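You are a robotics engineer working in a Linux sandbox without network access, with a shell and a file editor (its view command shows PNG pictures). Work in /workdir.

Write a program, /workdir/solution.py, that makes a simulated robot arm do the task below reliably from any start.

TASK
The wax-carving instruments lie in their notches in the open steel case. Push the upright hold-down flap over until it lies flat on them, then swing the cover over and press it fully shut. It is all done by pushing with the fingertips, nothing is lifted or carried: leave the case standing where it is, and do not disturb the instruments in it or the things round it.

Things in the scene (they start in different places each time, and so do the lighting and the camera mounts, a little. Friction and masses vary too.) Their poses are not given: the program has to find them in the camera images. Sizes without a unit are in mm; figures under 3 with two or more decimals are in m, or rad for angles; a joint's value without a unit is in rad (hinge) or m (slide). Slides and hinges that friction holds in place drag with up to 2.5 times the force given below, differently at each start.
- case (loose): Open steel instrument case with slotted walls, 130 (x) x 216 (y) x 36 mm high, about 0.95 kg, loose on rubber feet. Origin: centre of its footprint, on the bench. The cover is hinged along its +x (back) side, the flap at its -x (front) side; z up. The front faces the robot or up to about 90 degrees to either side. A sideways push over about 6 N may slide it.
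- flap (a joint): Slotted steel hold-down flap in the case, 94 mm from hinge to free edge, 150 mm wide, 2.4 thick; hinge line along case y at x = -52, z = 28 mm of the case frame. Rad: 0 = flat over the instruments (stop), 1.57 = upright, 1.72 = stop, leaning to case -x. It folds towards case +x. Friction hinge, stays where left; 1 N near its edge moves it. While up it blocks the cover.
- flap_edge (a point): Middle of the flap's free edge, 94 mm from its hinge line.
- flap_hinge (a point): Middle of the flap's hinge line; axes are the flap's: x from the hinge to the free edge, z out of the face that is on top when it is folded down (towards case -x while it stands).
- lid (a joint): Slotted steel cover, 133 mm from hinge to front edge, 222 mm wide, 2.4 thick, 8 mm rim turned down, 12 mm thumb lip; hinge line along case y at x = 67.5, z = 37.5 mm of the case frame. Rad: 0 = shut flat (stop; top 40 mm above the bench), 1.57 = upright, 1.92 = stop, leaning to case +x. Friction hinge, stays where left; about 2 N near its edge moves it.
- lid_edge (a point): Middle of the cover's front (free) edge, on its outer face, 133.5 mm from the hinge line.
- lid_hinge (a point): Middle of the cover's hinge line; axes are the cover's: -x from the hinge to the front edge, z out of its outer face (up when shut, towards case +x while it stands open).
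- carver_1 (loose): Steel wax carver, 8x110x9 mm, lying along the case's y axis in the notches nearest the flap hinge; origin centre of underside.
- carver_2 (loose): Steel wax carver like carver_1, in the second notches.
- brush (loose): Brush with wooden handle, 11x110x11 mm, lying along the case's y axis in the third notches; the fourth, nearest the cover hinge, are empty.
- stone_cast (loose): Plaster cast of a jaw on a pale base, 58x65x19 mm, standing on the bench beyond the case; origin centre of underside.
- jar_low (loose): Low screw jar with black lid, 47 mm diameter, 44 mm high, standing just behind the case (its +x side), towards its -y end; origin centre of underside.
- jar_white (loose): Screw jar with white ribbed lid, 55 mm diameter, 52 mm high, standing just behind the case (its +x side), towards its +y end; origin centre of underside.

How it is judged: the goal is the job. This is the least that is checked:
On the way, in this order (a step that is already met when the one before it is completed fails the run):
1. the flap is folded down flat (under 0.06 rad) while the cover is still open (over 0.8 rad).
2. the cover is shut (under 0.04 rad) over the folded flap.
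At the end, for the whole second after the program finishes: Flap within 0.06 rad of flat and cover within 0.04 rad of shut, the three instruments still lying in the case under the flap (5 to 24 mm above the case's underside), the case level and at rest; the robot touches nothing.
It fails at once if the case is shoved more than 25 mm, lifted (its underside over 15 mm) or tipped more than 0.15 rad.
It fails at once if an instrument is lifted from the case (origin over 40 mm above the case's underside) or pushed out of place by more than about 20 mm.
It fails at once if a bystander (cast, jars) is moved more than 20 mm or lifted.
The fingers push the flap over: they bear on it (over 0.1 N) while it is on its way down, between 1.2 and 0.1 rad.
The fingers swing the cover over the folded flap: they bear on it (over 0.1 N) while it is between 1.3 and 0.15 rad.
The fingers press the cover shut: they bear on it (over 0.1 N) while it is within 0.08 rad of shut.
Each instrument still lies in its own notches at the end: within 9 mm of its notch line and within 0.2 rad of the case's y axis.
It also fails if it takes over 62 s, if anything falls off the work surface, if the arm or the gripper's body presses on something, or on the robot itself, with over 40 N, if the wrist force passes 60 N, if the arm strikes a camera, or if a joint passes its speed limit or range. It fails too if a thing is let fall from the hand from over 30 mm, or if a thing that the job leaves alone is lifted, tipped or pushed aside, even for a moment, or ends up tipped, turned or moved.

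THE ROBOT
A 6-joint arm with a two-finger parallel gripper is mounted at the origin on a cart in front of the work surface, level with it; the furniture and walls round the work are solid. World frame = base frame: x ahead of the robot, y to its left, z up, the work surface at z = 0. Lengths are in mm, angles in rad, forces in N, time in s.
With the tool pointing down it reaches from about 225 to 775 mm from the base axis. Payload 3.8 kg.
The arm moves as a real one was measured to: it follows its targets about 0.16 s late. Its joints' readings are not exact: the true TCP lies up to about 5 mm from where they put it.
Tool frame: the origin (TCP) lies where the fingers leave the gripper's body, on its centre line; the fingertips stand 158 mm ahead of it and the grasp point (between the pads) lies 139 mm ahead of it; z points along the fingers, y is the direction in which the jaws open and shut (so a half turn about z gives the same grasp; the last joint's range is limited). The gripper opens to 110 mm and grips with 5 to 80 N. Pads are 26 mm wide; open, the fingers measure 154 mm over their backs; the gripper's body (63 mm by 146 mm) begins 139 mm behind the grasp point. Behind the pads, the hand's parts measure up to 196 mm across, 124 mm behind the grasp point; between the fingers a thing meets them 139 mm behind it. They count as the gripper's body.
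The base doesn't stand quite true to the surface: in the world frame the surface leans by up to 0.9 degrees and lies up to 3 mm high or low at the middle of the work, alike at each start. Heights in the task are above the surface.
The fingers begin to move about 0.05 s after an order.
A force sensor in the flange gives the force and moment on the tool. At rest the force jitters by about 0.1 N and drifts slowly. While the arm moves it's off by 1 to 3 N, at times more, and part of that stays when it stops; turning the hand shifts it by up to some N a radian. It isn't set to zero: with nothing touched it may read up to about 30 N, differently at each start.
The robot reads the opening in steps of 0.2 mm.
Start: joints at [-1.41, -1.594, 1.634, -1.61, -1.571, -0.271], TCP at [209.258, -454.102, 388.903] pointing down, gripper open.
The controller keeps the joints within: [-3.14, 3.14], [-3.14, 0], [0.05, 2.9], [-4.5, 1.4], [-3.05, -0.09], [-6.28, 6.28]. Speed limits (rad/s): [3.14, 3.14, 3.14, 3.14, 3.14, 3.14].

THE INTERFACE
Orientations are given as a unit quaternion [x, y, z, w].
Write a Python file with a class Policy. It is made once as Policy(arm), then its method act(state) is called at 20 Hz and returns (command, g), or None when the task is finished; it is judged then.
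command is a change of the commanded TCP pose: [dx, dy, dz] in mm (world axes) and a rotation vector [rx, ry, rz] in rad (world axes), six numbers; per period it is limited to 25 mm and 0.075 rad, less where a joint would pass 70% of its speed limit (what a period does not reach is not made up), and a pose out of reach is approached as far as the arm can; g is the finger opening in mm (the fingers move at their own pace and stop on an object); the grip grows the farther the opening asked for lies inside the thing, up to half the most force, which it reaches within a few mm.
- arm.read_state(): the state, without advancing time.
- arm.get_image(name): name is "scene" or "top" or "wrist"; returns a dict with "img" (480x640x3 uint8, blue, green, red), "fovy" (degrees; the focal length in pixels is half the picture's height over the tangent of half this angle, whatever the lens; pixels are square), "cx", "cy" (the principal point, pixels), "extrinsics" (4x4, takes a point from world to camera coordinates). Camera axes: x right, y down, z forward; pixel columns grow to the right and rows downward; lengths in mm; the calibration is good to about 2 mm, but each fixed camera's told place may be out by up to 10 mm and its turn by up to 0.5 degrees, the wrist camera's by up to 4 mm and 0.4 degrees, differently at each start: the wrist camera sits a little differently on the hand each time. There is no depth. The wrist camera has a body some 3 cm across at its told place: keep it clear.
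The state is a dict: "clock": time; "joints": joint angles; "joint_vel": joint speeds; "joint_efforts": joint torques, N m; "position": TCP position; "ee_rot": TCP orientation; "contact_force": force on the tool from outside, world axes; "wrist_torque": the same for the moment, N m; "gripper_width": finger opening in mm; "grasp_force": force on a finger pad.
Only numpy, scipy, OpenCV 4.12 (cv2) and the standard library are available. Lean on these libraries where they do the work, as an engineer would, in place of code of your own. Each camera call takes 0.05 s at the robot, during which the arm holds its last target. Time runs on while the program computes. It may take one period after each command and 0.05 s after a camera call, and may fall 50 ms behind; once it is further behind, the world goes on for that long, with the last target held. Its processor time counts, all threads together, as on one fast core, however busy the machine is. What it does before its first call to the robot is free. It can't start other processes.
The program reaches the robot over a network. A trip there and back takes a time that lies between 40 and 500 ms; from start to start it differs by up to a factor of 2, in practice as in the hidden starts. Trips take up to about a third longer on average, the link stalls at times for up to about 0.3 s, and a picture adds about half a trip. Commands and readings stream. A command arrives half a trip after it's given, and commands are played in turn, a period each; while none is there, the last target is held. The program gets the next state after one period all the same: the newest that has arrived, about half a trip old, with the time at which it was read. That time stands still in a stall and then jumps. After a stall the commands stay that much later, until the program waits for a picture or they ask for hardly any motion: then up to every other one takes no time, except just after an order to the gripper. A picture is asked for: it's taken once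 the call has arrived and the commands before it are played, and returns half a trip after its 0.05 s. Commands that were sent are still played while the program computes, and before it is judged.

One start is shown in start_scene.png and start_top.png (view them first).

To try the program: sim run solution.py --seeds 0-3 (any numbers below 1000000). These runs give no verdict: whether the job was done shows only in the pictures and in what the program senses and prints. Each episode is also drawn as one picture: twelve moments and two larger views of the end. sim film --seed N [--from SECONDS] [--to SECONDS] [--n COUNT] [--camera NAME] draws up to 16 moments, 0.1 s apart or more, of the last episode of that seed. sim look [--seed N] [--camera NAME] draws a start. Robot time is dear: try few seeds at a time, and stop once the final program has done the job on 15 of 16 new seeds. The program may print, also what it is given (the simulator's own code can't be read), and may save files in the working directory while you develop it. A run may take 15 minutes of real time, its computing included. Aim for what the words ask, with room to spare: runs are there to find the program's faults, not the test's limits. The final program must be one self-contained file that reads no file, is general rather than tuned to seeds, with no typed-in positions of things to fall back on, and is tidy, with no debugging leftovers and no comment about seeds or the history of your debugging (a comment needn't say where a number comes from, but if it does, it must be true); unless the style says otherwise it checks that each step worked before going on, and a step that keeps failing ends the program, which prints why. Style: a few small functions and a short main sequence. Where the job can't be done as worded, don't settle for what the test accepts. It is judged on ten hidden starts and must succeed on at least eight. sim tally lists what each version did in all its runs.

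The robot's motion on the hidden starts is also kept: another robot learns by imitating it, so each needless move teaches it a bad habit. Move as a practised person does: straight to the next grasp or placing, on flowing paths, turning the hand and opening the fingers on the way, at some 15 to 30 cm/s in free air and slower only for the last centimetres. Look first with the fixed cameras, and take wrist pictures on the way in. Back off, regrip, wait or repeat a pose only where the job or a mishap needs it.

View /workdir/start_scene.png

View /workdir/start_top.png

```bash
cd /workdir; ls -la; sim --help; sim run --help; sim look --help; sim film --help; nproc; python3 -V
```

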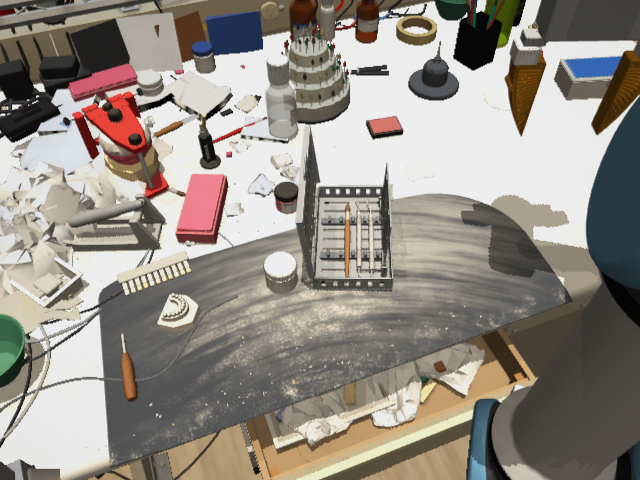

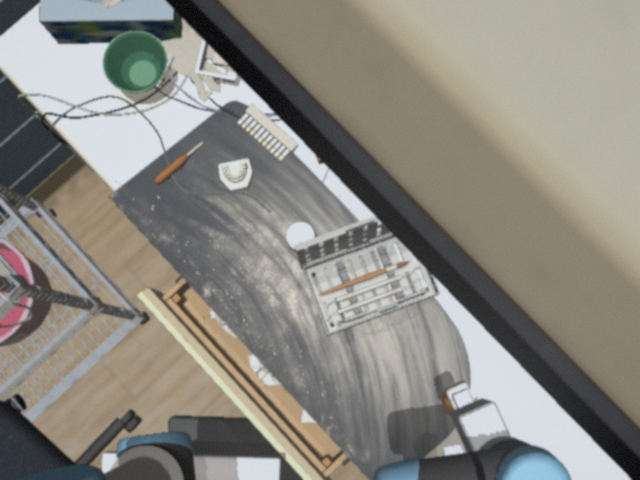

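```text
total 912
drwxr-xr-x  3 agent agent   4096 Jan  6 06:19 .
drwxr-xr-x 23 root  root    4096 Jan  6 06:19 ..
drwxr-xr-x  2 agent agent   4096 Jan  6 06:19 pics
-rw-r--r--  1 agent agent 442548 Jan  1  1970 start_scene.png
-rw-r--r--  1 agent agent 472534 Jan  1  1970 start_top.png
usage: sim [-h] {run,look,film,tally} ...

positional arguments:
  {run,look,film,tally}

options:
  -h, --help            show this help message and exit
usage: sim run [-h] [--seeds SEEDS] [--film] program

positional arguments:
  program

options:
  -h, --help     show this help message and exit
  --seeds SEEDS
  --film
usage: sim look [-h] [--seed SEED] [--camera CAMERA]

options:
  -h, --help       show this help message and exit
  --seed SEED
  --camera CAMERA
usage: sim film [-h] [--seed SEED] [--from START] [--to STOP] [--n N]
                [--camera CAMERA]

options:
  -h, --help       show this help message and exit
  --seed SEED
  --from START
  --to STOP
  --n N
  --camera CAMERA
4
Python 3.13.15
```

```bash
cd /workdir; for s in 0 1 2 3 4 5; do sim look --seed $s; done; sim look --seed 0 --camera wrist; ls pics; sim tally
```

```text
picture: /workdir/pics/look_1.png
picture: /workdir/pics/look_2.png
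picture: /workdir/pics/look_3.png
picture: /workdir/pics/look_4.png
picture: /workdir/pics/look_5.png
picture: /workdir/pics/look_6.png
picture: /workdir/pics/look_7.png
look_1.png
look_2.png
look_3.png
look_4.png
look_5.png
look_6.png
look_7.png
no runs yet
```

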